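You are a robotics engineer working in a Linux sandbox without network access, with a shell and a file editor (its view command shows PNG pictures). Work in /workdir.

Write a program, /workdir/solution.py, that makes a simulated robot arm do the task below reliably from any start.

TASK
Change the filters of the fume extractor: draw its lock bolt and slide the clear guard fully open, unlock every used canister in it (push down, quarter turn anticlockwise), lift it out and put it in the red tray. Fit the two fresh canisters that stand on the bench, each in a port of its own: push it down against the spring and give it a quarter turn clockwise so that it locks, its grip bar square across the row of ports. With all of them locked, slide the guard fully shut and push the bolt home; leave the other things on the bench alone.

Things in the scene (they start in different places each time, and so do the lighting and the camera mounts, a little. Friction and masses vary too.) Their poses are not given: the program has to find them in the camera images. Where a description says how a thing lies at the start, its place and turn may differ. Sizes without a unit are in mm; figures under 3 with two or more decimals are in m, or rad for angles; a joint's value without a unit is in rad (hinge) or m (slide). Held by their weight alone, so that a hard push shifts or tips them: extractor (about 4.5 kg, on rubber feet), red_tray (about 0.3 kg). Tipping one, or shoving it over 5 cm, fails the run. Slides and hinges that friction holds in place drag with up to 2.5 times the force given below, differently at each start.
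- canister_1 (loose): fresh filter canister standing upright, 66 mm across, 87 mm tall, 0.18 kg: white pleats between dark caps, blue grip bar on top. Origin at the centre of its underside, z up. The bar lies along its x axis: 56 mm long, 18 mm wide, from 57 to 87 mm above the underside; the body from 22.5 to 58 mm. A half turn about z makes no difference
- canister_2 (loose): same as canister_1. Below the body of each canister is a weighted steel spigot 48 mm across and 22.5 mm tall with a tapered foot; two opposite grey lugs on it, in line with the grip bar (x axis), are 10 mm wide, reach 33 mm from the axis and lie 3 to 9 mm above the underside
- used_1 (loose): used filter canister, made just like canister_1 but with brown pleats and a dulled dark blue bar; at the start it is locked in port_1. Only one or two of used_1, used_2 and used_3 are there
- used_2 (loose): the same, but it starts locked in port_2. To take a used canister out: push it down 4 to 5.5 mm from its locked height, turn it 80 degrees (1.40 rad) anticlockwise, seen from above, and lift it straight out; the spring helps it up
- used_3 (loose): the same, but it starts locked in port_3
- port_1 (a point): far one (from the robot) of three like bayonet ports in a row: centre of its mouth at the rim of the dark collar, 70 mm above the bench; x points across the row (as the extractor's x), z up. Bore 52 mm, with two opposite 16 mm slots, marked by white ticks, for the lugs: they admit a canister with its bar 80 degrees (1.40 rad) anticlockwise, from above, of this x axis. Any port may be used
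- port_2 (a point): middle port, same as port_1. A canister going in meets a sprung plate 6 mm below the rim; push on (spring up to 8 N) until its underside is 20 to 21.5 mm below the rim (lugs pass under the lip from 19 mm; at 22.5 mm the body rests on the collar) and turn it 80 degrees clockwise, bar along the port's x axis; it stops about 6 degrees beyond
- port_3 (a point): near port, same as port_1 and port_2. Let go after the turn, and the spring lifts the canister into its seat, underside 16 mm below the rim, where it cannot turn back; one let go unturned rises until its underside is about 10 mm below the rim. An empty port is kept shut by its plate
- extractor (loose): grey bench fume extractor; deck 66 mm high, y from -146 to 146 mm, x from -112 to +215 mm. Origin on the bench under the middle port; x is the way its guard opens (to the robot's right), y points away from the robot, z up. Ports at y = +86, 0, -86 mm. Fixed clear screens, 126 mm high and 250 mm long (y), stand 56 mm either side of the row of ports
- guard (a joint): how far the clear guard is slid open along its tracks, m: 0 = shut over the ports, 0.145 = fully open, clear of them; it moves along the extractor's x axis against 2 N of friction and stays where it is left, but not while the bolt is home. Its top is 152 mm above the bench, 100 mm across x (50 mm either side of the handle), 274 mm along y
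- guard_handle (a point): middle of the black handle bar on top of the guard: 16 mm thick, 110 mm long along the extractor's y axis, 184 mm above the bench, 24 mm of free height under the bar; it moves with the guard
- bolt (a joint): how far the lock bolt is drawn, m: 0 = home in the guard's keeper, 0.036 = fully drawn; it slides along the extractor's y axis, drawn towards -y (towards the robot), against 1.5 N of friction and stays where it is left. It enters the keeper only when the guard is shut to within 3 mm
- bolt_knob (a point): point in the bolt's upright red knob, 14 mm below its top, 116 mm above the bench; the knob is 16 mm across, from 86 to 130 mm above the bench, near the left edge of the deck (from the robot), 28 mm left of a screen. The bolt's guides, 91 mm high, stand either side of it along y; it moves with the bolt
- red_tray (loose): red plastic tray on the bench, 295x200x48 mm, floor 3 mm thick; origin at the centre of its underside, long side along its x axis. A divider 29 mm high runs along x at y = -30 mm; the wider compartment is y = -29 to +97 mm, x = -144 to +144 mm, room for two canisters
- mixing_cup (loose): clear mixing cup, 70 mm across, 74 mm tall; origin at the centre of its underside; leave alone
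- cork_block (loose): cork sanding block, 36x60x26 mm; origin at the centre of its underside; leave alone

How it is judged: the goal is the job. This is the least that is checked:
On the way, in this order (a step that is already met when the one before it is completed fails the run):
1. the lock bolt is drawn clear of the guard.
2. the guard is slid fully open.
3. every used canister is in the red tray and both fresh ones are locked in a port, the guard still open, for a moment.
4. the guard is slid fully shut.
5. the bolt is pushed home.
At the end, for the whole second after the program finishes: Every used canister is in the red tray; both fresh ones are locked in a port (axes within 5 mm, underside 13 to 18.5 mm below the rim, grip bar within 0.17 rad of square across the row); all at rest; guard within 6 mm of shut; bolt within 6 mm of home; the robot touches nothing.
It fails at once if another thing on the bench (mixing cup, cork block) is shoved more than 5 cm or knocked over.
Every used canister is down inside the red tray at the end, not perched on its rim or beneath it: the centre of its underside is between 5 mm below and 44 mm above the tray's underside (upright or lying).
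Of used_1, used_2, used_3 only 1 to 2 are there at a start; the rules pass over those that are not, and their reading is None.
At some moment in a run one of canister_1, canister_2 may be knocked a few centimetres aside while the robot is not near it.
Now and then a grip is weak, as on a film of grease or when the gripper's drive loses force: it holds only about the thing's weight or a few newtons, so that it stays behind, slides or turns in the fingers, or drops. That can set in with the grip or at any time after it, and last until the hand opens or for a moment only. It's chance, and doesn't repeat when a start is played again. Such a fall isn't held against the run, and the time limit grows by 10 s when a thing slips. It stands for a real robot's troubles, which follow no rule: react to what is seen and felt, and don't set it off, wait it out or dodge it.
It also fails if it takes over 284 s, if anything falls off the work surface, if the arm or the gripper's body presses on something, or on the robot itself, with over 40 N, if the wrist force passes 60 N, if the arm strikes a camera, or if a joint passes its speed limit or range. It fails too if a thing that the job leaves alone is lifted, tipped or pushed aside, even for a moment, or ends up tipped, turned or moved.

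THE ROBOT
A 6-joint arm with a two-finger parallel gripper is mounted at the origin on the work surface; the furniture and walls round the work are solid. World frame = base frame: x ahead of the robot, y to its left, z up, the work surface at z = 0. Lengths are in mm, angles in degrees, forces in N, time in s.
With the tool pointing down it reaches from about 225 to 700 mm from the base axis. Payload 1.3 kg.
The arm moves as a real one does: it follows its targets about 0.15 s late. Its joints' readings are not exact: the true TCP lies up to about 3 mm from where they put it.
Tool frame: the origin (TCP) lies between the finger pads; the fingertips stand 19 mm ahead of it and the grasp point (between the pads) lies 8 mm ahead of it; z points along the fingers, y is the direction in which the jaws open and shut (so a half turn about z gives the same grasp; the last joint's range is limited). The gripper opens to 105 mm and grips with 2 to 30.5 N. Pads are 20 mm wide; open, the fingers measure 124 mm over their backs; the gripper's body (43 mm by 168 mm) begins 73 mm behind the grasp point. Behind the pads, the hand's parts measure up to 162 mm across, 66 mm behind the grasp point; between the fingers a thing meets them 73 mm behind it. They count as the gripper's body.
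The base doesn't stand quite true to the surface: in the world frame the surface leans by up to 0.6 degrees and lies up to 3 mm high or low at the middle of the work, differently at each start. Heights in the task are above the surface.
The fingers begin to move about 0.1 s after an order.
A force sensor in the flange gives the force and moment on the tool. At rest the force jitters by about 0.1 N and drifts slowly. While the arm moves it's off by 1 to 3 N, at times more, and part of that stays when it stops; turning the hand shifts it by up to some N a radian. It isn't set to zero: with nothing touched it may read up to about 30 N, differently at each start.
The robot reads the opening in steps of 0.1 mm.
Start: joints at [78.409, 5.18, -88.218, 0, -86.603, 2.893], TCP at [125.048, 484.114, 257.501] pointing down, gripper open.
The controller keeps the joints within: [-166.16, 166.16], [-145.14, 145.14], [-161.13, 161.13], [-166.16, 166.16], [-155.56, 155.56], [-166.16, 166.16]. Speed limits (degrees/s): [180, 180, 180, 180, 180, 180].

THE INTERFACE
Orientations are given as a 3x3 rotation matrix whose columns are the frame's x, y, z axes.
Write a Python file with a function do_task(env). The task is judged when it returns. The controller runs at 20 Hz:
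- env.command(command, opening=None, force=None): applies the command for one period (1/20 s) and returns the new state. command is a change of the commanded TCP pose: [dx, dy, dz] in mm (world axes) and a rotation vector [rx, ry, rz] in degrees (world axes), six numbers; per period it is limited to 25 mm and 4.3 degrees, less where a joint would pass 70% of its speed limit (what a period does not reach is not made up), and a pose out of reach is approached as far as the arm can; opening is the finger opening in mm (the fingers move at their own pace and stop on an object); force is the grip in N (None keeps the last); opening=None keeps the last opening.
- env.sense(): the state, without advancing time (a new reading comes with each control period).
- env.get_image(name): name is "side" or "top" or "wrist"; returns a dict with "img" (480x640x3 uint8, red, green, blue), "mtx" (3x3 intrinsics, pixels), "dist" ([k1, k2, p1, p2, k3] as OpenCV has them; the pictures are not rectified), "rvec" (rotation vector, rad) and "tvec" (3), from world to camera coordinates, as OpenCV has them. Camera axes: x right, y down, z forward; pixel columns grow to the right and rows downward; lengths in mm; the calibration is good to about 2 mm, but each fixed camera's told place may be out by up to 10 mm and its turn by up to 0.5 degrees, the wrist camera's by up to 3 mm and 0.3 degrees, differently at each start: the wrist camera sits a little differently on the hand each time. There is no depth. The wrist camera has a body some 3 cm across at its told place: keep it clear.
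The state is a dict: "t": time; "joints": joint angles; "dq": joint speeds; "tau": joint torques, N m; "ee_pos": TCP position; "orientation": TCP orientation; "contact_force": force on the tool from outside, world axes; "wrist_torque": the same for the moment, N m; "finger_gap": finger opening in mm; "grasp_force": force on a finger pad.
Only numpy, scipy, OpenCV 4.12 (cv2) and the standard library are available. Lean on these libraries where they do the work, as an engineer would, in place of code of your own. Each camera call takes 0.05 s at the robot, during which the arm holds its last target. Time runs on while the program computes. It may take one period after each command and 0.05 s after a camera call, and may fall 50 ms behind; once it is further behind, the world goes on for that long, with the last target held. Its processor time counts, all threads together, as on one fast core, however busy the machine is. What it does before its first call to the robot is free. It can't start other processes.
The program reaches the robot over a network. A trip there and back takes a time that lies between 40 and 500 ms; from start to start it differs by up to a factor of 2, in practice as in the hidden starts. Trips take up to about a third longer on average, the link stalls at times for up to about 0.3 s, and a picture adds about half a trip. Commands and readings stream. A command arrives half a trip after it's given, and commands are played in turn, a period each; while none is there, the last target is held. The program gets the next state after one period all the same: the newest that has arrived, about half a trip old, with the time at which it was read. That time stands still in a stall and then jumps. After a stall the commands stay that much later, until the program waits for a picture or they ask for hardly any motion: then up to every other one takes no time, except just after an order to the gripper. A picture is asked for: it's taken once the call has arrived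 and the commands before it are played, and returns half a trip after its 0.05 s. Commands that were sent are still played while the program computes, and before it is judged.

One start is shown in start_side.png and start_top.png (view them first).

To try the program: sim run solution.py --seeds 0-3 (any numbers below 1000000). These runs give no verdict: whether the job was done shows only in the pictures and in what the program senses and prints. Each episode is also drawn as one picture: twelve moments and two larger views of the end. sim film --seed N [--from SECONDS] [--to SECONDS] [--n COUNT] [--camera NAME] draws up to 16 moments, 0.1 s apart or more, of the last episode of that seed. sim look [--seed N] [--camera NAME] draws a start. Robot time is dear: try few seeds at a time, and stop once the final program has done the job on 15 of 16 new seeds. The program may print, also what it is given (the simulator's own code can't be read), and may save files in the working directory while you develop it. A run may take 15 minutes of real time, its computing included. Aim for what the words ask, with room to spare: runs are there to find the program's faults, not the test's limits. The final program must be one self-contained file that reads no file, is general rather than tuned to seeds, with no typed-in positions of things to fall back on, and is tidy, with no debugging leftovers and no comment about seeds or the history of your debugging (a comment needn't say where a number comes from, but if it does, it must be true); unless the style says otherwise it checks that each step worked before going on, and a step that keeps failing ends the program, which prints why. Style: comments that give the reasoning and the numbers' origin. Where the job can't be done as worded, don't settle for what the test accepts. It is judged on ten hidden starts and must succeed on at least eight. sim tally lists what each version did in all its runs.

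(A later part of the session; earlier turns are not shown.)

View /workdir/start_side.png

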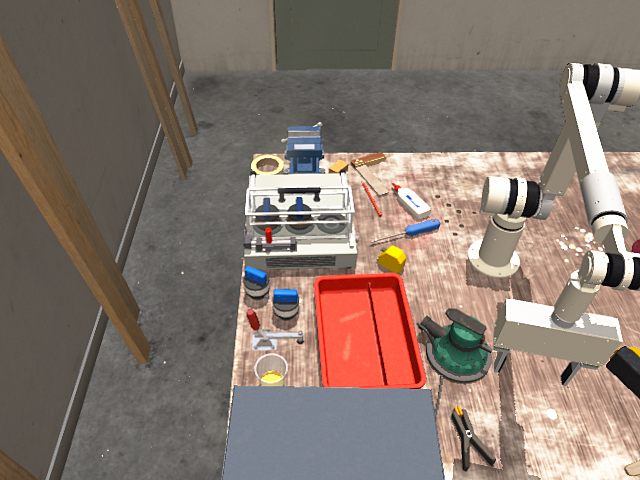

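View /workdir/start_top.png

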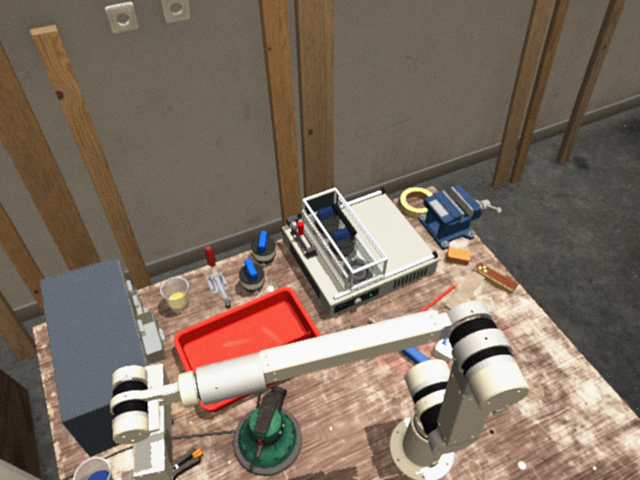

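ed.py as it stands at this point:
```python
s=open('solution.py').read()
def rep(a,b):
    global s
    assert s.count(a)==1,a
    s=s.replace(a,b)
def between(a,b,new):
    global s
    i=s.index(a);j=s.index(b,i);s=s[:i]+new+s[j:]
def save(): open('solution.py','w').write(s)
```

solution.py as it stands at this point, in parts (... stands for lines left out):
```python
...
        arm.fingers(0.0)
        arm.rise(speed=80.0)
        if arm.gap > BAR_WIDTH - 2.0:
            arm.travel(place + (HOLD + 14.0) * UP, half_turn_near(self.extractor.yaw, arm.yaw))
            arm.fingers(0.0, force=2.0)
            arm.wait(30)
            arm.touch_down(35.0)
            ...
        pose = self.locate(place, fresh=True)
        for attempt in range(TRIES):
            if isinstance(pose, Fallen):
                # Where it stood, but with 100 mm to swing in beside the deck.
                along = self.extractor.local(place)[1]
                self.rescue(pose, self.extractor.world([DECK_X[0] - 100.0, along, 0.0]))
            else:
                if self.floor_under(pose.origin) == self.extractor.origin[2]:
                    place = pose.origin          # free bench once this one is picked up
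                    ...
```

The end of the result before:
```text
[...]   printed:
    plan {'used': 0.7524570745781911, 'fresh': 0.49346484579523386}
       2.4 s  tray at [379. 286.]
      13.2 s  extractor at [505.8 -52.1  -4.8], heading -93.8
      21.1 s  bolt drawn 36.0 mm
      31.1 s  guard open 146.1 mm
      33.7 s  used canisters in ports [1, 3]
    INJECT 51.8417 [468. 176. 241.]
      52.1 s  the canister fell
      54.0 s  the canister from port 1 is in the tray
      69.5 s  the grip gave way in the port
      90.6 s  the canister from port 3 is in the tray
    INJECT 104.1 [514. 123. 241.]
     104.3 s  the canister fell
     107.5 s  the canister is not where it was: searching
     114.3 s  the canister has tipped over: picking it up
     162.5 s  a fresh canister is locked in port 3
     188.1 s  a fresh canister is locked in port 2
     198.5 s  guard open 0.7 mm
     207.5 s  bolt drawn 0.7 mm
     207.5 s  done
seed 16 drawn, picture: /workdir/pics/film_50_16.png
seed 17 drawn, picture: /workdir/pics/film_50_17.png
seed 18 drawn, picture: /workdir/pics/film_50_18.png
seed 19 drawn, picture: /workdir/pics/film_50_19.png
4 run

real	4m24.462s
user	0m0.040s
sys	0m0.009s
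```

```bash
cd /workdir; sim film --seed 17 --from 98 --to 109.7 --n 16 --camera wrist; sim film --seed 16 --from 59 --to 67 --n 8 --camera wrist
```

View /workdir/pics/part_8_17.png

View /workdir/pics/part_9_16.png

```text
picture: /workdir/pics/part_8_17.png
picture: /workdir/pics/part_9_16.png
```

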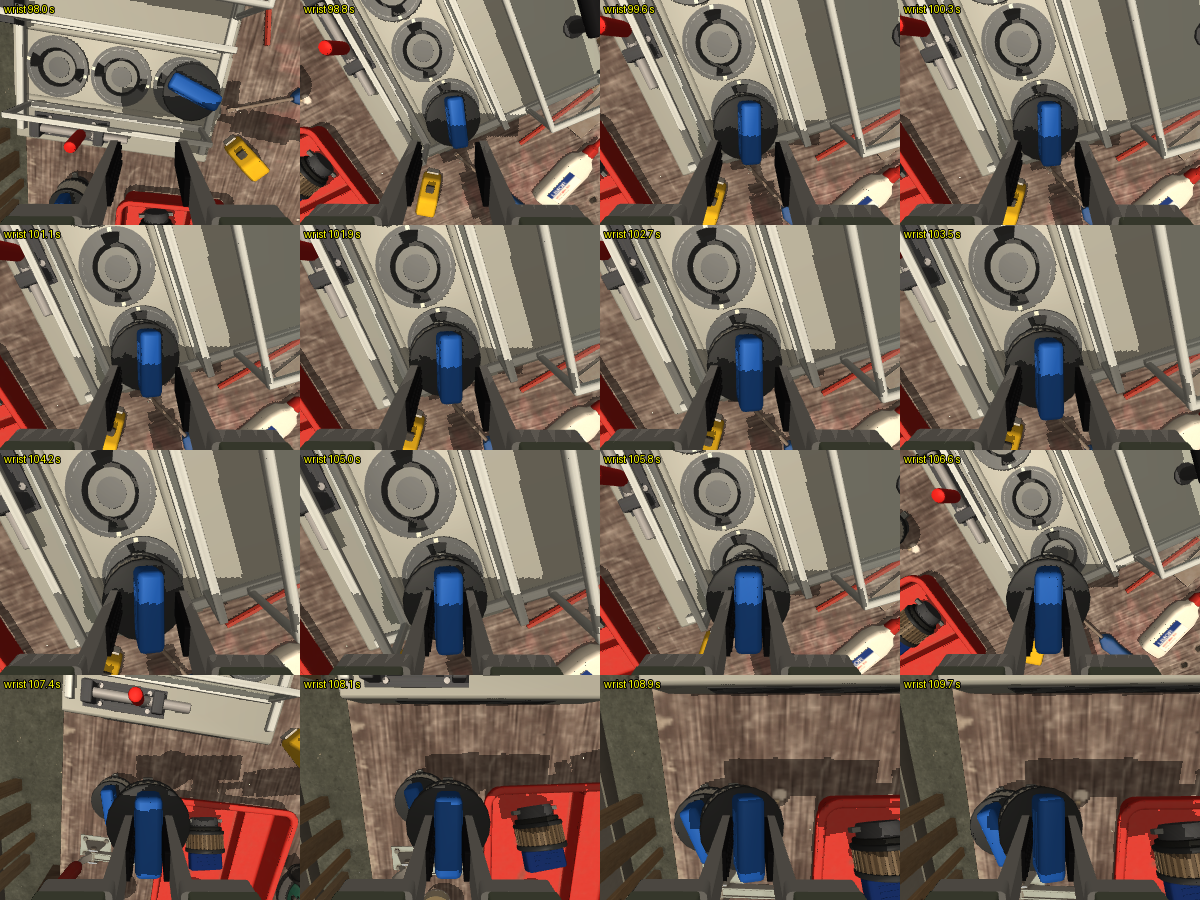

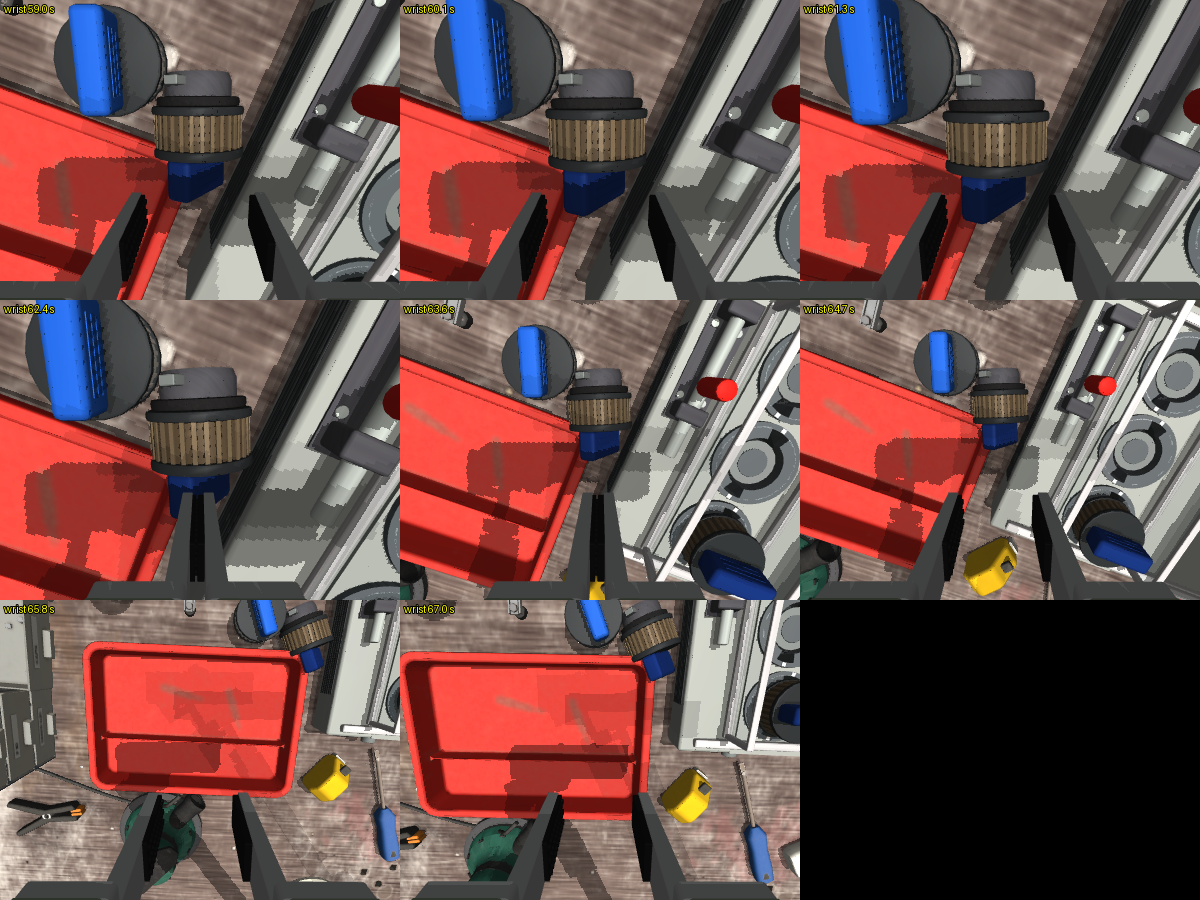

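```bash
cd /workdir; python3 - <<'E'
from ed import *
rep('''                # Where it stood, but with 100 mm to swing in beside the deck.
                along = self.extractor.local(place)[1]
                self.rescue(pose, self.extractor.world([DECK_X[0] - 100.0, along, 0.0]))
''','''                self.rescue(pose, place)
''')
rep('''            arm.travel(place + (HOLD + 14.0) * UP, half_turn_near(self.extractor.yaw, arm.yaw))
''','''            # Sideways it needs more room than it stood in: by feel from a neighbour's height.
            arm.travel(place + (HOLD + BAR_TOP + 10.0) * UP,
                       half_turn_near(self.extractor.yaw, arm.yaw))
            arm.touch_down(BAR_TOP)
''')
save()
E
cat solution.py | sed -n 1,520p
```

```bash
cd /workdir; sleep 1; sed -n '521,$p' solution.py; awk 'length>100' solution.py
```

```text
"""Change the filter canisters of the fume extractor.

The fixed cameras say roughly where things are; the wrist camera, calibrated on
the bolt's knob at the start, measures them by fitting their known shapes.
Depths and end stops are found by feel. Every step is checked and repeated if
it did not work. Units: mm, degrees, N, s.
"""
import collections
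import itertools

import cv2
import numpy as np
from scipy.optimize import least_squares, minimize
from scipy.spatial.transform import Rotation

# Sizes from the task description, in the extractor's frame.
PORT_Y = (86.0, 0.0, -86.0)
DECK_X, DECK_Y, DECK_Z = (-112.0, 215.0), 146.0, 66.0
RIM_Z, SCREEN_X = 70.0, 56.0
HANDLE_Z, GUARD_TRAVEL = 184.0, 145.0
KNOB_X, KNOB_TOP, KNOB_GRIP_Z, BOLT_TRAVEL = -84.0, 130.0, 116.0, 36.0
ENTRY_TURN = 80.0                    # the lugs pass the slots at this bar angle
LOCKED_Z = RIM_Z - 16.0              # height of a locked canister's underside
BOTTOM_Z = RIM_Z - 22.5              # the same with its body resting on the collar
CAP_TOP, BAR_TOP, BAR_WIDTH = 58.0, 87.0, 18.0
TRAY_RIM, TRAY_FLOOR = 48.0, 3.0
FINGERTIP, GRASP_POINT = 19.0, 8.0   # ahead of the TCP

# Sizes measured in wrist camera pictures.
KNOB_Y = 80.0                        # with the bolt home
KNOB_SHOWN = 37.5                    # the length of it that shows above the bolt
COLLAR_RADIUS = 41.2
TRAY_SIZE = (320.0, 224.0)           # over the rim
FINGER_ROW = 298                     # the fingers stay below this row of the picture
CAMERA_AHEAD = 75.0                  # along the tool's x axis, from the camera's told pose

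# TCP above a held canister's underside: the fingertips stay 6 mm above the cap,
# twice the camera's 3 mm of doubt.
HOLD = CAP_TOP + 6.0 + FINGERTIP
CLEAR_Z = HANDLE_Z + 8.0 + FINGERTIP + 29.0   # fingertips 29 mm over the handle
SURVEY_Z = 340.0                     # from here the whole tray fits in a picture
OPENING = 38.0                       # 10 mm to spare on either side of a bar
GRIP = 30.0
PERIOD = 0.05
TRIES = 4
UP = np.array([0.0, 0.0, 1.0])


class Failure(Exception):
    """A step that cannot be made to work."""


def heading(yaw):
    return np.array([np.cos(np.radians(yaw)), np.sin(np.radians(yaw)), 0.0])


def turn(yaw):
    return Rotation.from_euler("z", yaw, degrees=True)


def half_turn_near(yaw, near):
    """Of yaw and its half turns, the one closest to `near`."""
    return near + (yaw - near + 90.0) % 180.0 - 90.0


def at_height(point, z):
    return np.array([point[0], point[1], z])


class Frame:
    """An upright pose: a position and the heading of its x axis."""

    def __init__(self, origin, yaw):
        self.origin, self.yaw = np.array(origin, float), float(yaw)
        self.axes = turn(self.yaw).as_matrix()

    def world(self, local):
        return self.origin + np.asarray(local, float) @ self.axes.T

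    def local(self, point):
        return (np.asarray(point, float) - self.origin) @ self.axes


# A fallen canister: the middle of its bar, the tool yaw to take it and its width then.
Fallen = collections.namedtuple("Fallen", "middle yaw width")


# ------------------------------------------------------------------ pictures

class View:
    """One picture with its camera model."""

    def __init__(self, shot, mount_error=None):
        self.rgb = shot["img"]
        self.mtx, self.dist = np.array(shot["mtx"], float), np.array(shot["dist"], float)
        self.told_axes = cv2.Rodrigues(np.array(shot["rvec"], float))[0].T
        self.told_centre = -self.told_axes @ np.ravel(shot["tvec"])
        self.on_wrist = mount_error is not None
        self.correct(mount_error if self.on_wrist else np.zeros(6))

    def correct(self, error):
        """Shift (mm) and turn (degrees) the told pose, in the camera's own axes."""
        self.centre = self.told_centre + self.told_axes @ error[:3]
        self.axes = self.told_axes @ cv2.Rodrigues(np.radians(error[3:]))[0]

    def ideal(self, points):
        """World points in the distortion-free picture, in pixels from its centre."""
        q = (points - self.centre) @ self.axes
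        return self.mtx[0, 0] * q[..., :2] / q[..., 2:]

    def undistort(self, pixels):
        pixels = np.array(pixels, float).reshape(-1, 1, 2)
        return self.mtx[0, 0] * cv2.undistortPoints(pixels, self.mtx, self.dist)[:, 0]

    def pixels(self, points):
        q = (np.reshape(points, (-1, 3)) - self.centre) @ self.axes
        return cv2.projectPoints(q, np.zeros(3), np.zeros(3), self.mtx, self.dist)[0][:, 0]

    def on_plane(self, pixels, z):
        """Where the rays through these pixels meet the level plane at height z."""
        ideal = self.undistort(pixels) / self.mtx[0, 0]
        rays = np.c_[ideal, np.ones(len(ideal))] @ self.axes.T
        return self.centre + rays * ((z - self.centre[2]) / rays[:, 2:])

    def in_sight(self, pixels):
        """Which pixels are clear of the picture's border and of the fingers."""
        rows, cols = self.rgb.shape[:2]
        last_row = FINGER_ROW if self.on_wrist else rows - 3
        u, v = pixels.T
        return (u > 2) & (u < cols - 3) & (v > 2) & (v < last_row)

    def sample(self, image, points):
        """The image's values at world points, and which of them are in sight."""
        uv = self.pixels(points).astype(np.float32)
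        values = cv2.remap(image, uv[None], None, cv2.INTER_CUBIC)[0]
        return values, self.in_sight(uv)

    def log_grey(self):
        """On a log scale an edge is as strong in shadow as in the light."""
        grey = cv2.cvtColor(self.rgb, cv2.COLOR_RGB2GRAY).astype(np.float32)
        return cv2.GaussianBlur(np.log(grey + 10.0), (0, 0), 0.8)


def patches(excess, floor):
    """Where one colour exceeds the others by more than `floor`. Haze and shadow call
    for a low floor, so the blurred rim is trimmed back to half the nearby excess."""
    loose = (excess > floor).astype(np.uint8)
    core = cv2.erode(loose, None, iterations=2)
    return (core > 0) | ((loose > 0) & (excess > 0.5 * cv2.dilate(excess, None, iterations=2)))


# The fixed cameras see things well lit, where colours differ by 100 and more. The wrist
# camera often sees them in the arm's shadow, so its floor goes with the brightness.
def red_mask(view, strength=0.25):
    r, g, b = cv2.split(view.rgb.astype(np.float32))
    rest = np.maximum(g, b)
    red = patches(r - rest, 8 + strength * rest) if view.on_wrist else r > rest + 55
    return red & (g < b + 30)


def blue_mask(view):
    r, g, b = cv2.split(view.rgb.astype(np.float32))
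    if view.on_wrist:
        return patches(b - g, 6 + 0.2 * g) & (b > 0.8 * r)    # the tray's glow adds red
    return (b > g + 35) & (b > r + 55)


class Blob:
    """A connected patch of one colour in a view."""

    ANGLES = np.linspace(0, 2 * np.pi, 32, endpoint=False)
    DIRECTIONS = np.array([np.cos(ANGLES), np.sin(ANGLES)])

    def __init__(self, view, contour):
        self.view, self.contour = view, contour[:, 0].astype(float)
        moments = cv2.moments(contour)
        self.area = moments["m00"]
        self.middle = np.array([moments["m10"], moments["m01"]]) / self.area
        # A convex outline is described by how far it reaches in each direction;
        # the contour runs through pixel centres, half a pixel inside the edge.
        reach = view.undistort(self.contour) @ self.DIRECTIONS
        self.reach = reach.max(0) + 0.5
        self.valid = view.in_sight(self.contour[reach.argmax(0)])

    def place(self, z):
        return self.view.on_plane(self.middle, z)[0]

    def size(self, z):
        """Area in mm^2 as seen from the camera, were the blob at height z."""
        depth = (self.place(z) - self.view.centre) @ self.view.axes[:, 2]
        return self.area * (depth / self.view.mtx[0, 0]) ** 2

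    def tint(self):
        """Its red and blue over its green, less the same for the darkest part of its
        surroundings (a canister's neutral cap), which takes glare and glow out."""
        rgb = self.view.rgb.astype(float)
        inside = np.zeros(rgb.shape[:2], np.uint8)
        cv2.fillPoly(inside, [self.contour.astype(np.int32)], 1)
        around = rgb[cv2.dilate(inside, None, iterations=6) > cv2.dilate(inside, None, iterations=2)]
        darkest = around[np.argsort(around.max(axis=1))[:len(around) // 4]]
        r, g, b = np.median(rgb[inside > 0], axis=0) - np.median(darkest, axis=0)
        return r - g, b - g

    def misfit(self, points):
        """Pixels by which the outline of a convex body overshoots this blob."""
        reach = (self.view.ideal(points) @ self.DIRECTIONS).max(0)
        return (reach - self.reach)[self.valid]


def blobs(view, mask):
    contours, _ = cv2.findContours(mask.astype(np.uint8), cv2.RETR_EXTERNAL,
                                   cv2.CHAIN_APPROX_NONE)
    return [Blob(view, c) for c in contours if cv2.contourArea(c) > 15]


def blobs_near(view, mask, point, sizes, within):
    """The blobs of a fitting size near a world point, the closest first."""
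    found = [(np.linalg.norm(b.place(point[2]) - point), b) for b in blobs(view, mask)
             if sizes[0] < b.size(point[2]) < sizes[1] and b.valid.mean() > 0.5]
    return [blob for distance, blob in sorted(found, key=lambda f: f[0]) if distance < within]


def spot(views, mask_of, z, sizes):
    """The side camera's blobs that could be a thing of this size at height z, within the
    arm's reach, each with whether the top camera sees one there too. The two may
    disagree by some 30 mm; about things at other heights they disagree by more."""
    side, top = ([b for b in blobs(v, mask_of(v)) if sizes[0] < b.size(z) < sizes[1]]
                 for v in views)
    return [(a, any(np.linalg.norm(a.place(z) - b.place(z)) < 35 for b in top))
            for a in side if 225 < np.hypot(*a.place(z)[:2]) < 720]


# -------------------------------------------------------------------- shapes

def circle(radius, z, count=24):
    a = np.linspace(0, 2 * np.pi, count, endpoint=False)
    return np.c_[radius * np.cos(a), radius * np.sin(a), np.full(count, z)]


def bar_shape(rounding=3.5):
    """Points on the grip bar, whose edges are rounded, in the canister's frame."""
    ball = np.array([d for d in itertools.product((-1, 0, 1), repeat=3) if any(d)], float)
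    ball *= rounding / np.linalg.norm(ball, axis=1, keepdims=True)
    x, y = 28.0 - rounding, BAR_WIDTH / 2 - rounding
    corners = itertools.product((-x, x), (-y, y), (CAP_TOP + 2.0, BAR_TOP - rounding))
    points = np.vstack([np.add(c, ball) for c in corners])
    points[:, 2] = np.maximum(points[:, 2], CAP_TOP)
    return points


BAR = bar_shape()
BAR_MIDDLE = (CAP_TOP + BAR_TOP) / 2
BAR_SIZES = (450.0, 3000.0)          # mm^2 seen: 18 x 29 end on, 1900 from a corner
KNOB = np.vstack([circle(8.0, 0.0), circle(8.0, -KNOB_SHOWN)])   # origin at its top
KNOB_SIZES = (120.0, 1100.0)         # mm^2 seen: 200 from above, 700 from the side


def robust_fit(residuals, start, limits=np.inf):
    """Least squares that lets a few bad outline points go; also the median misfit."""
    fit = least_squares(residuals, start, bounds=(-limits, limits),
                        loss="soft_l1", f_scale=0.7, max_nfev=30)
    return fit.x, float(np.median(np.abs(fit.fun)))


def calibrate(seen, top):
    """The knob's top, the wrist camera's mount error and the misfit in pixels that best
    explain the knob's blobs."""
    worst = np.array([3.0] * 3 + [0.3] * 3)     # as the task gives it

    def residuals(q):
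        for blob in seen:
            blob.view.correct(q[4:])
        return np.concatenate([b.misfit(q[:3] + KNOB) - q[3] for b in seen]   # q[3]: bleed
                              + [2.0 * q[4:] / worst])

    q, misfit = robust_fit(residuals, np.r_[top, np.zeros(7)], np.r_[[np.inf] * 4, 1.3 * worst])
    return q[:3], q[4:], misfit


def fit_canister(seen, z):
    """Pose of an upright canister from its bar's blobs, and the misfit in pixels.
    The underside is expected near height z."""
    outline = seen[-1].view.on_plane(seen[-1].contour, z + BAR_MIDDLE)[:, :2]
    (x, y), (width, height), angle = cv2.minAreaRect(outline.astype(np.float32))

    def residuals(q):
        points = Frame(q[:3], q[3]).world(BAR)
        return np.concatenate([b.misfit(points) - q[4] for b in seen]
                              + [[(q[2] - z) / 5.0, q[4] / 0.5]])   # q[4]: colour bleed

    q, misfit = robust_fit(residuals, [x, y, z, angle + 90.0 * (height > width), 0.0])
    return Frame(q[:3], q[3]), misfit


def fit_fallen(seen, near):
    """A grip on the bar of a canister that leans or lies, from the bar's blobs; None if
    they are not those of a bar. `near` is roughly the bar's middle."""
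    shape = BAR - BAR_MIDDLE * UP

    def residuals(q):
        points = q[:3] + shape @ cv2.Rodrigues(q[3:])[0].T
        return np.concatenate([b.misfit(points) for b in seen])

    starts = [Rotation.from_euler("ZYZ", angles, degrees=True).as_rotvec()
              for angles in itertools.product(range(0, 360, 60), (35, 85), (0, 60, 120))]
    fits = [robust_fit(residuals, np.r_[near, start]) for start in starts]
    q, misfit = min(fits, key=lambda fit: np.abs(residuals(fit[0])).mean())
    if misfit > 1.5:
        return None
    axes = cv2.Rodrigues(q[3:])[0]
    # Leaning a little, the bar is taken by its broad faces as usual. Lying, it is taken
    # across the canister's axis and rolls flat against the pads.
    jaws = axes[:, 1] if abs(axes[2, 2]) > 0.7 else np.cross(UP, axes[:, 2])
    yaw = np.degrees(np.arctan2(jaws[1], jaws[0])) + 90.0
    width = np.ptp(shape @ axes.T @ heading(yaw + 90.0))
    return Fallen(q[:3], yaw, width)


def is_fresh(blob):
    """Green lies 0.33 or more of the way from red to blue on a fresh bar, and about
    0.24 on a used one."""
    red, blue = blob.tint()
    return -red > 0.3 * (blue - red)


def bars_near(view, underside, within):
    """The grip bars of the canisters that stand near a point, the closest first."""
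    return blobs_near(view, blue_mask(view), underside + BAR_MIDDLE * UP, BAR_SIZES, within)


def edge_contrast(view, image, edge, outward, gap):
    """How much brighter it is just outside these edge points than just inside.
    Each point's share is capped so that a shadow's edge cannot outvote the rest."""
    values, seen = view.sample(image, np.vstack([edge + gap * outward, edge - gap * outward]))
    (outer, inner), seen = values.reshape(2, -1), seen.reshape(2, -1).all(0)
    return np.sum(np.tanh((outer - inner) / 0.5) * seen)


def handle_contrast(view, image, frame, guard, gap):
    """Contrast along both sides of the black handle, the guard being this far open."""
    axis = frame.world([[guard, y, HANDLE_Z] for y in np.linspace(-50, 50, 40)])
    side = np.cross(frame.axes[:, 1], axis - view.centre)
    side /= np.linalg.norm(side, axis=1, keepdims=True)
    return edge_contrast(view, image, np.vstack([axis + 8 * side, axis - 8 * side]),
                         np.vstack([side, -side]), gap)


HANDLE_SEEN = 40.0                   # half the contrast of the handle's 80 edge points


def from_knob(top, yaw):
    """The extractor's frame, given the top of the knob with the bolt home."""
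    return Frame(top - turn(yaw).apply([KNOB_X, KNOB_Y, KNOB_TOP]), yaw)


def heading_from_handle(view, image, top, gap):
    """The contrast and heading at which the shut guard's handle shows best. The guard
    opens to the robot's right, so the search is round -90 degrees."""
    return max((handle_contrast(view, image, from_knob(top, yaw), 0.0, gap), yaw)
               for yaw in np.arange(-120.0, -60.0, gap / 4))


def spot_knob(views):
    """Rough top of the knob and heading of the extractor, from the fixed cameras. Of
    the red things of the knob's size it is the one beside the handle."""
    middle, grey = KNOB_TOP - KNOB_SHOWN / 2, views[0].log_grey()
    found = []
    for blob, confirmed in spot(views, red_mask, middle, KNOB_SIZES):
        top = at_height(blob.place(middle), KNOB_TOP)
        contrast, yaw = heading_from_handle(views[0], grey, top, 5.0)   # 80 at best
        found.append((contrast + 10.0 * confirmed, top, yaw))
    if not found:
        raise Failure("the bolt's knob was not seen")
    return max(found, key=lambda f: f[0])[1:]


def spot_fresh(views):
    """Rough places of the two fresh canisters, the nearer first. Of the blue things of
    a bar's size they are the most vivid. If they merge into one blob, the search for
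    both starts from there."""
    found = [(np.ptp(blob.tint()) + 50.0 * confirmed, blob.place(BAR_MIDDLE))
             for blob, confirmed in spot(views, blue_mask, BAR_MIDDLE, BAR_SIZES)]
    places = [place for score, place in sorted(found, key=lambda f: -f[0]) if score > 140]
    if not places:
        raise Failure("no fresh canister was seen")
    return sorted((2 * places)[:2], key=np.linalg.norm)


def collar_contrast(view, image, frame, ports, gap):
    """Contrast round the dark collars. Their outline is the lower edge on the side
    that faces the camera and the upper edge on the other."""
    outward = circle(1.0, 0.0, 60)
    centres = frame.world([[0.0, PORT_Y[i], RIM_Z] for i in ports])
    edge = np.vstack([c + COLLAR_RADIUS * outward for c in centres])
    outward = np.tile(outward, (len(ports), 1))
    edge[:, 2] -= (RIM_Z - DECK_Z) * (np.sum(outward * (view.centre - edge), axis=1) > 0)
    return edge_contrast(view, image, edge, outward, gap)


def climb(score, start, step):
    """The nearby maximum of score()."""
    simplex = np.vstack([start, start + np.diag(step)])
    return minimize(lambda q: -score(q), start, method="Nelder-Mead",
                    options=dict(initial_simplex=simplex, xatol=0.03, fatol=0.03)).x


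# ----------------------------------------------------------------------- arm

class Arm:
    """Keeps track of the commanded pose: a position and the heading (yaw) of the
    tool's x axis, the fingers pointing down."""

    def __init__(self, env):
        self.env = env
        self.state = env.sense()
        self.target, self.yaw = self.position, self.measured_yaw
        self.mount_error = np.zeros(6)

    @property
    def position(self):
        return np.array(self.state["ee_pos"])

    @property
    def measured_yaw(self):
        x = np.array(self.state["orientation"])[:, 0]
        return float(np.degrees(np.arctan2(x[1], x[0])))

    @property
    def force(self):
        return np.array(self.state["contact_force"])

    @property
    def gap(self):
        return self.state["finger_gap"]

    def send(self, target, yaw):
        self.state = self.env.command(np.r_[target - self.target, 0.0, 0.0, yaw - self.yaw])
        self.target, self.yaw = target, yaw

    def wait(self, periods):
        for _ in range(periods):
            self.send(self.target, self.yaw)

    def settle(self):
        """Wait until the readings have come to rest. Readings repeat while the link
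        stalls, so only new ones count."""
        self.wait(5)
        calm = 0
        for _ in range(40):
            time, position, yaw = self.state["t"], self.position, self.measured_yaw
            self.wait(1)
            if self.state["t"] > time:
                moved = np.linalg.norm(self.position - position) + abs(self.measured_yaw - yaw)
                calm = calm + 1 if moved < 0.15 else 0
            if calm >= 2:
                return

    def sync(self):
        """Take the pose at rest in free air for the commanded one: the controller does
        not make up motion that it could not follow, and the first reading has sagged."""
        self.wait(4)
        self.settle()
        self.target, self.yaw = self.position, self.measured_yaw

    def tare(self):
        """The force at rest, averaged over the jitter."""
        readings = []
        for _ in range(3):
            self.wait(1)
            readings.append(self.force)
        return np.mean(readings, axis=0)

    def move(self, target, yaw=None, speed=250.0, spin=55.0, until=None):
        """Go in a straight line with a smooth start and stop; the peak speeds are 1.5
        times the given ones. Returns False if until() cut the move short."""
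        start, start_yaw = self.target, self.yaw
        way, swing = target - start, 0.0 if yaw is None else yaw - start_yaw
        length = np.linalg.norm(way)
        # The root keeps the acceleration, 6 length / time^2, under 1.5 m/s^2.
        time = max(length / speed, abs(swing) / spin, np.sqrt(6 * length / 1500.0), PERIOD)
        for u in np.linspace(0, 1, int(np.ceil(time / PERIOD)) + 1)[1:]:
            share = u * u * (3 - 2 * u)
            self.send(start + share * way, start_yaw + share * swing)
            if until and until():
                return False
        return True

    def creep(self, direction, limit, speed, until):
        """Advance steadily, at most `limit` mm; True once until() holds. The target
        waits while the link stalls, so that it never runs far ahead of what is felt."""
        start, gone, stale = self.target, 0.0, 0
        while gone < limit:
            time = self.state["t"]
            gone += speed * PERIOD * (stale < 2)
            self.send(start + gone * direction, self.yaw)
            stale = 0 if self.state["t"] > time else stale + 1
            if until():
                return True
        return False

    def lower(self, target, speed=80.0):
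        """Go down to a target. False, having backed off, if something is in the way or
        the fingers lose what they hold."""
        rest, gap = self.force[2], self.gap

        def trouble():
            return self.force[2] - rest > 10.0 or gap - self.gap > 3.0

        if self.move(target, speed=speed, until=trouble):
            self.settle()
            if not trouble():
                return True
        self.send(self.target + min(self.position[2] - self.target[2], 24.0) * UP, self.yaw)
        self.move(self.target + 8.0 * UP)
        return False

    def touch_down(self, limit):
        """Go down slowly until something is felt, the fingers lose what they hold, or
        after `limit` mm."""
        rest, gap = self.tare()[2], self.gap
```

```text
        self.creep(-UP, limit, 12.0, lambda: self.force[2] - rest > 4.0 or gap - self.gap > 3.0)
        self.settle()

    def rise(self, z=CLEAR_Z, speed=200.0):
        if self.target[2] < z:
            self.move(at_height(self.target, z), speed=speed)

    def travel(self, target, yaw):
        """Go to a point by way of the height that clears everything, and come to rest."""
        self.rise()
        self.move(at_height(target, max(target[2], CLEAR_Z)), yaw)
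        if target[2] < CLEAR_Z:
            self.move(target, speed=150.0)
        self.arrive(target, yaw)

    def arrive(self, target, yaw):
        """Come to rest in free air, and make up any motion that was lost on the way."""
        self.settle()
        if np.linalg.norm(self.position - target) + abs(self.measured_yaw - yaw) > 2.0:
            self.sync()
            self.move(target, yaw, speed=100.0)
            self.settle()

    def fingers(self, opening, force=GRIP, wait=True):
        """Order the fingers and wait until they have arrived or met something."""
        self.state = self.env.command(np.zeros(6), opening, force)
        if not wait:
            return
        self.wait(6)
        for _ in range(30):
            time, gap = self.state["t"], self.gap
            self.wait(1)
            arrived = abs(self.gap - opening) < 1.5
            gripping = opening < gap and self.state["grasp_force"] > 0.5
            if self.state["t"] > time and abs(self.gap - gap) < 0.2 and (arrived or gripping):
                return

    def holds(self, width):
        return abs(self.gap - width) < 2.0

    def holds_firmly(self, width):
        return self.holds(width) and self.state["grasp_force"] > 0.8 * GRIP

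    def let_go(self):
        """Take the strain out of the arm, which gives like a spring, and open."""
        self.move(self.position)
        self.fingers(OPENING)

    def picture(self):
        shot = self.env.get_image("wrist")
        return View(shot, self.mount_error)

    def look(self, point, yaw, ahead=CAMERA_AHEAD, height=CLEAR_Z):
        """A wrist picture with the point this far ahead of the tool's axis; by default
        it is straight below the camera, where an error of height does no harm."""
        self.travel(at_height(point - ahead * heading(yaw), height), yaw)
        return self.picture()

    def fixed_views(self):
        return [View(self.env.get_image(name)) for name in ("side", "top")]


# ----------------------------------------------------------------------- job

class Job:
    def __init__(self, env):
        self.arm = Arm(env)
        self.extractor = None        # Frame; its yaw is the heading across the row
        self.tray = None             # Frame
        self.wide_side = 1.0         # sign of y in the tray's wider compartment
        self.in_tray = []            # where the used canisters are, in the tray's frame
        self.taken = set()           # ports that hold a locked canister

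    def say(self, text):
        print(f"{self.arm.state['t']:6.1f} s  {text}")

    def run(self):
        self.arm.fingers(OPENING, wait=False)
        views = self.arm.fixed_views()
        fresh_places = spot_fresh(views)
        self.find_tray(views)
        self.arm.sync()
        self.find_extractor(views)
        self.set_bolt(BOLT_TRAVEL)
        self.set_guard(GUARD_TRAVEL)
        self.find_used()
        for port in sorted(self.taken):
            self.remove_used(port)
        self.measure_ports()
        # The near and middle ports keep the canisters away from the bench's far edge.
        for place, port in zip(fresh_places, (2, 1)):
            self.fit_fresh(at_height(place, self.extractor.origin[2]), port)
        self.set_guard(0.0)
        self.set_bolt(0.0)
        self.say("done")

    def port(self, index, z):
        return self.extractor.world([0.0, PORT_Y[index], z])

    @property
    def along_row(self):
        """Tool yaw that puts the camera on the far side and the jaws across the row."""
        return self.extractor.yaw + 90.0

    # --- finding things

    def find_tray(self, views):
        """Find the tray and which of its compartments is the wider."""
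        def largest_red(view):
            mask = red_mask(view, strength=0.65)     # more than the reddish bench
            blob = max(blobs(view, mask), key=lambda b: b.area, default=None)
            if blob is None:
                raise Failure("the red tray was not seen")
            rim = view.on_plane(blob.contour, TRAY_RIM)[:, :2].astype(np.float32)
            (x, y), (width, height), angle = cv2.minAreaRect(rim)
            yaw = half_turn_near(angle + 90.0 * (height > width), 90.0)
            return Frame([x, y, 0.0], yaw), np.array([max(width, height), min(width, height)])

        self.tray, _ = largest_red(views[0])
        for _ in range(TRIES):
            view = self.tray_view()
            self.tray, size = largest_red(view)
            if np.all(np.abs(size - TRAY_SIZE) < 20):
                break
        else:
            raise Failure(f"the red thing measures {size.round()}, unlike the tray")

        # The divider, 30 mm to one side of the middle, shows as a step in brightness.
        grey = view.log_grey()

        def unevenness(side):
            lines = [self.tray.world([[x, side * y, 15.0] for x in range(-100, 101, 10)])
                     for y in range(18, 43)]
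            return np.abs(np.diff([np.median(view.sample(grey, l)[0]) for l in lines])).sum()

        self.wide_side = 1.0 if unevenness(-1.0) > unevenness(1.0) else -1.0
        self.say(f"tray at {self.tray.origin[:2].round()}")

    def tray_view(self):
        return self.arm.look(self.tray.origin, self.tray.yaw - 90.0, 0.0, SURVEY_Z)

    def knob_blob(self, top, yaw, ahead=CAMERA_AHEAD):
        view = self.arm.look(top, yaw, ahead)
        found = blobs_near(view, red_mask(view), top - KNOB_SHOWN / 2 * UP, KNOB_SIZES, 50.0)
        if not found:
            raise Failure("the wrist camera does not see the bolt's knob")
        return found[0]

    def find_extractor(self, views):
        """Calibrate the wrist camera on the knob, then take the heading from the handle."""
        arm = self.arm
        top, rough_yaw = spot_knob(views)

        # An error in the camera's mount turns with the hand and the knob does not, so
        # views from several headings tell them apart. In all of them the camera stays
        # over the knob or to its left, where the guard hides nothing.
        seen = []
        for yaw, ahead in ((0, 75), (80, 20), (0, 15), (-80, 80)):
            blob = self.knob_blob(top, yaw, ahead)
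            if not seen:
                top = at_height(blob.place(KNOB_TOP - 10.0), KNOB_TOP)
            seen.append(blob)
        top, arm.mount_error, misfit = calibrate(seen, top)
        if misfit > 1.0:
            raise Failure("the knob's outline does not fit: the wrist camera is not calibrated")

        view = arm.look(from_knob(top, rough_yaw).origin, rough_yaw, 50.0, CLEAR_Z + 60.0)
        grey = view.log_grey()
        _, yaw = heading_from_handle(view, grey, top, 2.0)
        yaw, shift = climb(lambda q: handle_contrast(view, grey, from_knob(top, q[0]), q[1], 0.6),
                           np.array([yaw, 0.0]), [0.5, 0.5])
        self.extractor = from_knob(top, yaw)
        if handle_contrast(view, grey, self.extractor, shift, 2.0) < HANDLE_SEEN:
            raise Failure("the guard's handle is not beside the knob")
        self.say(f"extractor at {self.extractor.origin.round(1)}, heading {yaw:.1f}")

    def measure_ports(self):
        """Refine the extractor's pose on the empty collars, from two places."""
        empty = [i for i in range(3) if i not in self.taken]
        middle = self.extractor.origin
        views = [self.arm.look(middle, yaw, ahead, height) for yaw, ahead, height in (
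            (self.extractor.yaw + ENTRY_TURN, 0.0, CLEAR_Z),
            (self.extractor.yaw + ENTRY_TURN, 55.0, CLEAR_Z - 30.0))]
        greys = [v.log_grey() for v in views]
        q = np.r_[middle, self.extractor.yaw]
        for gap in (2.0, 0.6):
            def score(q):
                return sum(collar_contrast(v, g, Frame(q[:3], q[3]), empty, gap)
                           for v, g in zip(views, greys))
            q = climb(score, q, [gap, gap, gap, gap / 2])
        # The knob placed it to within a few mm; a larger change is a false fit.
        if np.linalg.norm(q[:3] - middle) > 8.0:
            raise Failure("the ports are not where the extractor was")
        self.extractor = Frame(q[:3], q[3])

    def find_used(self):
        view = self.arm.look(self.extractor.origin, self.extractor.yaw, 50.0, CLEAR_Z + 30.0)
        self.taken = {i for i in range(3) if bars_near(view, self.port(i, LOCKED_Z), 25.0)}
        if not self.taken:
            raise Failure("no used canister was seen in the ports")
        self.say(f"used canisters in ports {[i + 1 for i in sorted(self.taken)]}")

    def wanted_bars(self, view, place, within, fresh):
        """The bars near a place that may be the one looked for: not those locked in a
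        port or put in the tray. Fresh canisters are looked for when every used one is in
        the tray, so only a used one that has left its port must be told by its colour."""
        def wanted(blob):
            locked = blob.place(self.extractor.origin[2] + LOCKED_Z + BAR_MIDDLE)
            in_port = [i for i in range(3) if np.linalg.norm((locked - self.port(i, 0))[:2]) < 30]
            if in_port:
                return in_port[0] not in self.taken
            on_floor = self.tray.local(blob.place(BAR_MIDDLE))[:2]
            return (all(np.linalg.norm(on_floor - p) > 30 for p in self.in_tray)
                    and (fresh or not is_fresh(blob)))

        return [blob for blob in bars_near(view, place, within) if wanted(blob)]

    def floor_under(self, point):
        """The lowest that a canister can stand here: in a port, on the deck or the bench."""
        x, y, _ = self.extractor.local(point)
        in_port = any(np.hypot(x, y - port_y) < 6.0 for port_y in PORT_Y)
        on_deck = DECK_X[0] < x < DECK_X[1] and abs(y) < DECK_Y
        return self.extractor.origin[2] + (BOTTOM_Z if in_port else DECK_Z if on_deck else 0.0)

    def measure_canister(self, place, fresh, yaw):
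        """The canister whose underside is near `place`: a Frame if it is upright, else a
        Fallen, or None if there is none. The second, slanting view gives the height."""
        seen = []
        for ahead in (CAMERA_AHEAD - 10.0, 15.0):
            found = self.wanted_bars(self.arm.look(place, yaw, ahead), place, 50.0, fresh)
            if not found:
                return None
            seen.append(found[0])
            pose, misfit = fit_canister(seen, place[2])
            place = at_height(pose.origin, place[2])
        # A lying bar can pass for an upright one, but of a canister sunk in the floor.
        if misfit < 0.9 and pose.origin[2] > self.floor_under(place) - 8.0:
            return pose
        view = self.arm.look(place + 45.0 * heading(yaw + 90.0), yaw, 40.0)
        seen += self.wanted_bars(view, pose.origin, 30.0, fresh)[:1]
        return fit_fallen(seen, pose.origin + BAR_MIDDLE * UP)

    def locate(self, place, fresh):
        """Measure the canister last known at `place`. If it has been knocked aside or has
        fallen, look for it from higher up: over that place, nearer and farther."""
        between_screens = abs(self.extractor.local(place)[0]) < SCREEN_X
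        pose = self.measure_canister(place, fresh, self.extractor.yaw if between_screens else 0.0)
        if pose:
            return pose
        self.say("the canister is not where it was: searching")
        for step in (0.0, -170.0, 110.0):
            middle = at_height(place, self.extractor.origin[2]) + step * heading(0.0)
            radius = np.hypot(*middle[:2])
            middle[:2] *= np.clip(radius, 330.0, 620.0) / radius      # well within reach
            view = self.arm.look(middle, 0.0, 10.0, SURVEY_Z)
            for blob in self.wanted_bars(view, middle, 300.0, fresh):
                z = self.floor_under(blob.place(DECK_Z + BAR_MIDDLE))
                pose = self.measure_canister(at_height(blob.place(z + BAR_MIDDLE), z), fresh, 0.0)
                if pose:
                    return pose
        raise Failure(f"a {'fresh' if fresh else 'used'} canister is nowhere to be seen")

    # --- bolt and guard

    def slide(self, grip, yaw, direction, distance):
        """Take the 16 mm bar at `grip` and push it to its end stop, about this far off.
        The jaws close along the slide, so the push does not rest on friction."""
        arm = self.arm
        tcp = grip + GRASP_POINT * UP
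        arm.travel(tcp + 35 * UP, yaw)
        if not arm.lower(tcp):
            return
        arm.fingers(0.0)
        if arm.holds(16.0):
            rest = arm.tare()

            def drag():
                return (rest - arm.force) @ direction

            # Friction is 5 N at most and the sensor 3 N off, so 14 N means blocked.
            if arm.move(tcp + max(distance - 2.0, 0.0) * direction, speed=70.0,
                        until=lambda: drag() > 14.0):
                arm.wait(4)
                sliding = drag()
                arm.creep(direction, 14.0, 6.0, lambda: drag() > max(sliding, 2.0) + 4.5)
            arm.settle()
        arm.let_go()

    def bolt_reading(self, guess):
        top = self.extractor.world([KNOB_X, KNOB_Y - guess, KNOB_TOP])
        blob = self.knob_blob(top, self.extractor.yaw)
        xy, _ = robust_fit(lambda q: blob.misfit(at_height(q, top[2]) + KNOB),
                           blob.place(top[2])[:2])
        return KNOB_Y - self.extractor.local(at_height(xy, top[2]))[1]

    def set_bolt(self, goal):
        drawn = BOLT_TRAVEL - goal
        direction = self.extractor.axes[:, 1] * (-1.0 if goal else 1.0)
        for _ in range(TRIES):
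            self.slide(self.extractor.world([KNOB_X, KNOB_Y - drawn, KNOB_GRIP_Z]),
                       self.extractor.yaw, direction, abs(goal - drawn))
            drawn = self.bolt_reading(goal)
            self.say(f"bolt drawn {drawn:.1f} mm")
            if abs(drawn - goal) < 2.5:
                return
            if not goal:
                self.set_guard(0.0, self.guard_reading(0.0))   # the keeper may be out of line
        raise Failure("the bolt does not reach its end")

    def guard_reading(self, guess):
        """How far the guard is open. From halfway the camera sees its whole travel."""
        for above in (guess, GUARD_TRAVEL / 2):
            handle = self.extractor.world([above, 0.0, HANDLE_Z])
            view = self.arm.look(handle, self.along_row, 45.0, CLEAR_Z + 60.0)
            grey = view.log_grey()

            def score(opening, gap):
                return handle_contrast(view, grey, self.extractor, opening, gap)

            opening = max(np.arange(-5.0, GUARD_TRAVEL + 6.0), key=lambda x: score(x, 2.0))
            if score(opening, 2.0) > HANDLE_SEEN:
                return climb(lambda q: score(q[0], 0.6), np.array([opening]), [0.5])[0]
        raise Failure("the wrist camera does not see the guard's handle")

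    def set_guard(self, goal, opening=None):
        opening = GUARD_TRAVEL - goal if opening is None else opening
        direction = self.extractor.axes[:, 0] * (1.0 if goal else -1.0)
        for _ in range(TRIES):
            self.slide(self.extractor.world([opening, 0.0, HANDLE_Z]),
                       self.along_row, direction, abs(goal - opening))
            opening = self.guard_reading(goal)
            self.say(f"guard open {opening:.1f} mm")
            if abs(opening - goal) < 2.5:
                return
        raise Failure("the guard does not reach its end")

    # --- canisters

    def take(self, pose, near_yaw):
        """Close the fingers on a canister's bar; if the grip feels weak, do so afresh."""
        arm = self.arm
        tcp = pose.origin + HOLD * UP
        arm.travel(tcp + 35 * UP, half_turn_near(pose.yaw, near_yaw))
        if not arm.lower(tcp, speed=60.0):
            return False
        for _ in range(2):
            arm.fingers(0.0)
            arm.wait(3)
            if arm.holds_firmly(BAR_WIDTH):
                return True
            self.say("poor grip")
            arm.fingers(OPENING)
        return False

    def bar_end(self):
        """Row of the wrist picture at which the held bar ends. It changes by about a
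        pixel for each mm that the canister slides down in the fingers."""
        view = self.arm.picture()
        column = round(view.mtx[0, 2])
        blue = blue_mask(view)[:FINGER_ROW + 60, column - 12:column + 13].mean(axis=1) > 0.5
        return np.flatnonzero(~blue).max(initial=0)

    def still_held(self, bar_end):
        return self.arm.holds(BAR_WIDTH) and abs(self.bar_end() - bar_end) <= 5

    def set_down(self, limit):
        if self.arm.holds(BAR_WIDTH):
            self.arm.touch_down(limit)
        self.arm.let_go()

    def lift(self, height):
        """Lift the canister clear of everything. The first `height` mm, out of its port
        or off the bench, go slowly and are checked. Returns bar_end() if it came along;
        otherwise leaves it where it was and returns None."""
        arm = self.arm
        start, bar_end, rest = arm.target, self.bar_end(), arm.force[2]

        def trouble():
            # Its weight, the spring and rubbing in the bore come to some 12 N.
            return not arm.holds_firmly(BAR_WIDTH) or rest - arm.force[2] > 20.0

        if arm.move(start + height * UP, speed=25.0, until=trouble):
            arm.settle()
            if (self.still_held(bar_end)
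                    and arm.move(at_height(start, CLEAR_Z), speed=150.0, until=trouble)):
                return bar_end
        self.say("the canister slips or sticks: putting it back")
        if arm.holds(BAR_WIDTH) and arm.target[2] > start[2] + height:
            arm.lower(start + height * UP)
        self.set_down(arm.target[2] - start[2])
        return None

    def carry(self, place, yaw):
        """Bring the canister above a place; False, having stopped, if it falls."""
        arm, above = self.arm, at_height(place, CLEAR_Z)
        arm.rise(speed=100.0)
        if arm.move(above, yaw, speed=200.0, until=lambda: not arm.holds(BAR_WIDTH)):
            arm.arrive(above, yaw)
        if arm.holds(BAR_WIDTH):
            return True
        self.say("the canister fell")
        arm.fingers(OPENING)
        return False

    def put(self, place, yaw):
        """Stand the canister at a place. It may have slid 23 mm down in the fingers."""
        if self.carry(place, yaw):
            self.arm.lower(place + (HOLD + 25.0) * UP, speed=120.0)
            self.set_down(40.0)

    def rescue(self, fallen, place):
        """Pinch a fallen canister by its bar and hold it just over a free place. Under the
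        lightest grip its weighted foot swings halfway down, and let go it rights itself,
        some 50 mm to one side; the hand is turned so that this is not towards the edge."""
        arm = self.arm
        self.say("the canister has tipped over: picking it up")
        arm.fingers(fallen.width + 16.0, wait=False)
        # It may lie against anything, so the fingers feel their way past the bar.
        arm.travel(fallen.middle + (GRASP_POINT + 52.0) * UP, half_turn_near(fallen.yaw, 0.0))
        arm.touch_down(50.0)
        arm.move(arm.position + 1.0 * UP)
        arm.fingers(0.0)
        arm.rise(speed=80.0)
        if arm.gap > BAR_WIDTH - 2.0:
            # Sideways it needs more room than it stood in: by feel from a neighbour's height.
            arm.travel(place + (HOLD + BAR_TOP + 10.0) * UP,
                       half_turn_near(self.extractor.yaw, arm.yaw))
            arm.touch_down(BAR_TOP)
            arm.fingers(0.0, force=2.0)
            arm.wait(30)
            arm.touch_down(35.0)
            arm.fingers(arm.gap + 30.0)
            arm.rise()
        arm.fingers(OPENING)

    def push_in(self, port):
        """Press the held canister down until its body meets the collar, then ease it
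        back into the range in which it may be turned, 1 to 2.5 mm higher."""
        arm = self.arm
        rest = arm.tare()
        bottom = self.port(port, BOTTOM_Z + HOLD)[2]

        def blocked():
            return arm.force[2] - rest[2] > 12.0    # the spring gives 8 N at most

        # Slowly over the last of the way, and on for as far as the fingers can slip.
        if not (arm.creep(-UP, arm.target[2] - bottom - 3.0, 15.0, blocked)
                or arm.creep(-UP, 24.0, 5.0, blocked)):
            return False
        arm.settle()
        stop = arm.position[2]
        if stop > bottom + 9.0:      # lugs that miss their slots stop 19.5 mm short
            return False
        # Friction in the joints holds the arm down until its target is some 5 mm higher,
        # and then it jumps. Going down it follows well, so the depth is met from above.
        arm.move(at_height(arm.target, stop + 6.5), speed=25.0)
        arm.creep(UP, 2.5, 4.0, lambda: arm.position[2] > stop + 3.0)
        arm.settle()
        arm.move(at_height(arm.target, stop + 1.75), speed=10.0)
        arm.settle()
        return arm.holds(BAR_WIDTH)

    def twist(self, yaw):
        """Turn the canister in its port. If it jams, the bar prises the fingers open."""
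        arm = self.arm
        arm.move(arm.target, yaw, spin=40.0, until=lambda: not arm.holds(BAR_WIDTH))
        arm.settle()
        return arm.holds(BAR_WIDTH) and abs(arm.measured_yaw - yaw) < 3.0

    def is_in_port(self, pose, port):
        """Down in the bore: unturned it rises to 10 mm below the rim, and with its lugs
        on the collar it stays 3 mm below."""
        x, y, z = self.extractor.local(pose.origin)
        return np.hypot(x, y - PORT_Y[port]) < 5.0 and z < RIM_Z - 6.5

    def is_locked(self, pose, port):
        if isinstance(pose, Fallen):
            return False
        z = self.extractor.local(pose.origin)[2]
        askew = half_turn_near(pose.yaw - self.extractor.yaw, 0.0)
        return self.is_in_port(pose, port) and z < LOCKED_Z + 4.5 and abs(askew) < 5.0

    def free_tray_spot(self):
        """A spot in the wider compartment, clear of what is there. They are tried from
        the tray's middle towards the extractor's end, which is at -x."""
        spots = [np.array([x, 31.0 * self.wide_side]) for x in (0.0, -85.0, 55.0)]
        best = max(spots, key=lambda s: min([80.0] + [np.linalg.norm(s - p) for p in self.in_tray]))
        return self.tray.world(at_height(best, TRAY_FLOOR + self.extractor.origin[2]))

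    def one_more_in_tray(self):
        floor = self.tray.origin + TRAY_FLOOR * UP
        places = [self.tray.local(blob.place(BAR_MIDDLE))[:2]
                  for blob in bars_near(self.tray_view(), floor, 200.0)]
        # Inside the walls with room for the body beside the bar.
        places = [p for p in places if np.all(np.abs(p) < np.array(TRAY_SIZE) / 2 - 25.0)]
        if len(places) <= len(self.in_tray):
            return False
        self.in_tray = places
        return True

    def extract(self, pose, port):
        """Take a standing used canister, unlock it if it is in its port, and put it in
        the tray. If a step fails the hand lets go."""
        arm, in_port = self.arm, self.is_in_port(pose, port)
        if not self.take(pose, self.extractor.yaw + ENTRY_TURN / 2 if in_port else 0.0):
            return
        if in_port and not (self.push_in(port) and self.twist(self.extractor.yaw + ENTRY_TURN)
                            and arm.holds_firmly(BAR_WIDTH)):
            self.say("the grip gave way in the port")
            arm.let_go()
        elif self.lift(28.0) is not None:        # the spigot is 22.5 mm long
            self.put(self.free_tray_spot(), 0.0)

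    def below_hand(self):
        """Where the canister that the hand last had to do with is likely to stand."""
        return at_height(self.arm.position, self.floor_under(self.arm.position))

    def remove_used(self, port):
        self.taken.remove(port)
        place = self.port(port, LOCKED_Z)
        for _ in range(TRIES):
            pose = self.locate(place, fresh=False)
            if isinstance(pose, Fallen):
                self.rescue(pose, self.free_tray_spot())
            else:
                self.extract(pose, port)
            place = self.below_hand()
            still_in_port = np.linalg.norm((place - self.port(port, 0.0))[:2]) < 6.0
            if not still_in_port and self.one_more_in_tray():
                self.say(f"the canister from port {port + 1} is in the tray")
                return
        raise Failure(f"the used canister from port {port + 1} does not get to the tray")

    def insert(self, pose, port):
        """Take a standing fresh canister to a port and press it in. If that fails, it is
        stood back where it was, unless it has fallen."""
        arm = self.arm
        if self.is_in_port(pose, port):
            return self.take(pose, self.extractor.yaw + ENTRY_TURN / 2) and self.push_in(port)
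        bar_end = self.lift(12.0) if self.take(pose, 0.0) else None
        yaw, mouth = arm.yaw, self.port(port, RIM_Z + HOLD + 5.0)
        if bar_end is None or not self.carry(mouth, self.extractor.yaw + ENTRY_TURN):
            return False
        if self.still_held(bar_end) and arm.lower(mouth, speed=100.0) and self.push_in(port):
            return True
        self.say("the canister has shifted in the fingers or does not go in")
        if arm.holds(BAR_WIDTH):
            self.put(pose.origin, yaw)
        return False

    def fit_fresh(self, place, port):
        """Lock the fresh canister seen near `place` in a port."""
        arm = self.arm
        pose = self.locate(place, fresh=True)
        for attempt in range(TRIES):
            if isinstance(pose, Fallen):
                self.rescue(pose, place)
            else:
                if self.floor_under(pose.origin) == self.extractor.origin[2]:
                    place = pose.origin          # free bench once this one is picked up
                    if attempt:
                        self.measure_ports()     # in case the extractor was nudged
                if self.insert(pose, port) and self.twist(self.extractor.yaw):
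                    arm.move(arm.target + 3.5 * UP, speed=10.0)   # most of the way to its seat
                    arm.settle()
                arm.let_go()
            pose = self.locate(self.below_hand(), fresh=True)
            if self.is_locked(pose, port):
                self.taken.add(port)
                self.say(f"a fresh canister is locked in port {port + 1}")
                return
        raise Failure(f"a fresh canister does not lock in port {port + 1}")


def do_task(env):
    job = Job(env)
    try:
        job.run()
    except Failure as failure:
        job.say(f"stopped: {failure}")
        around = rgb[cv2.dilate(inside, None, iterations=6) > cv2.dilate(inside, None, iterations=2)]
```

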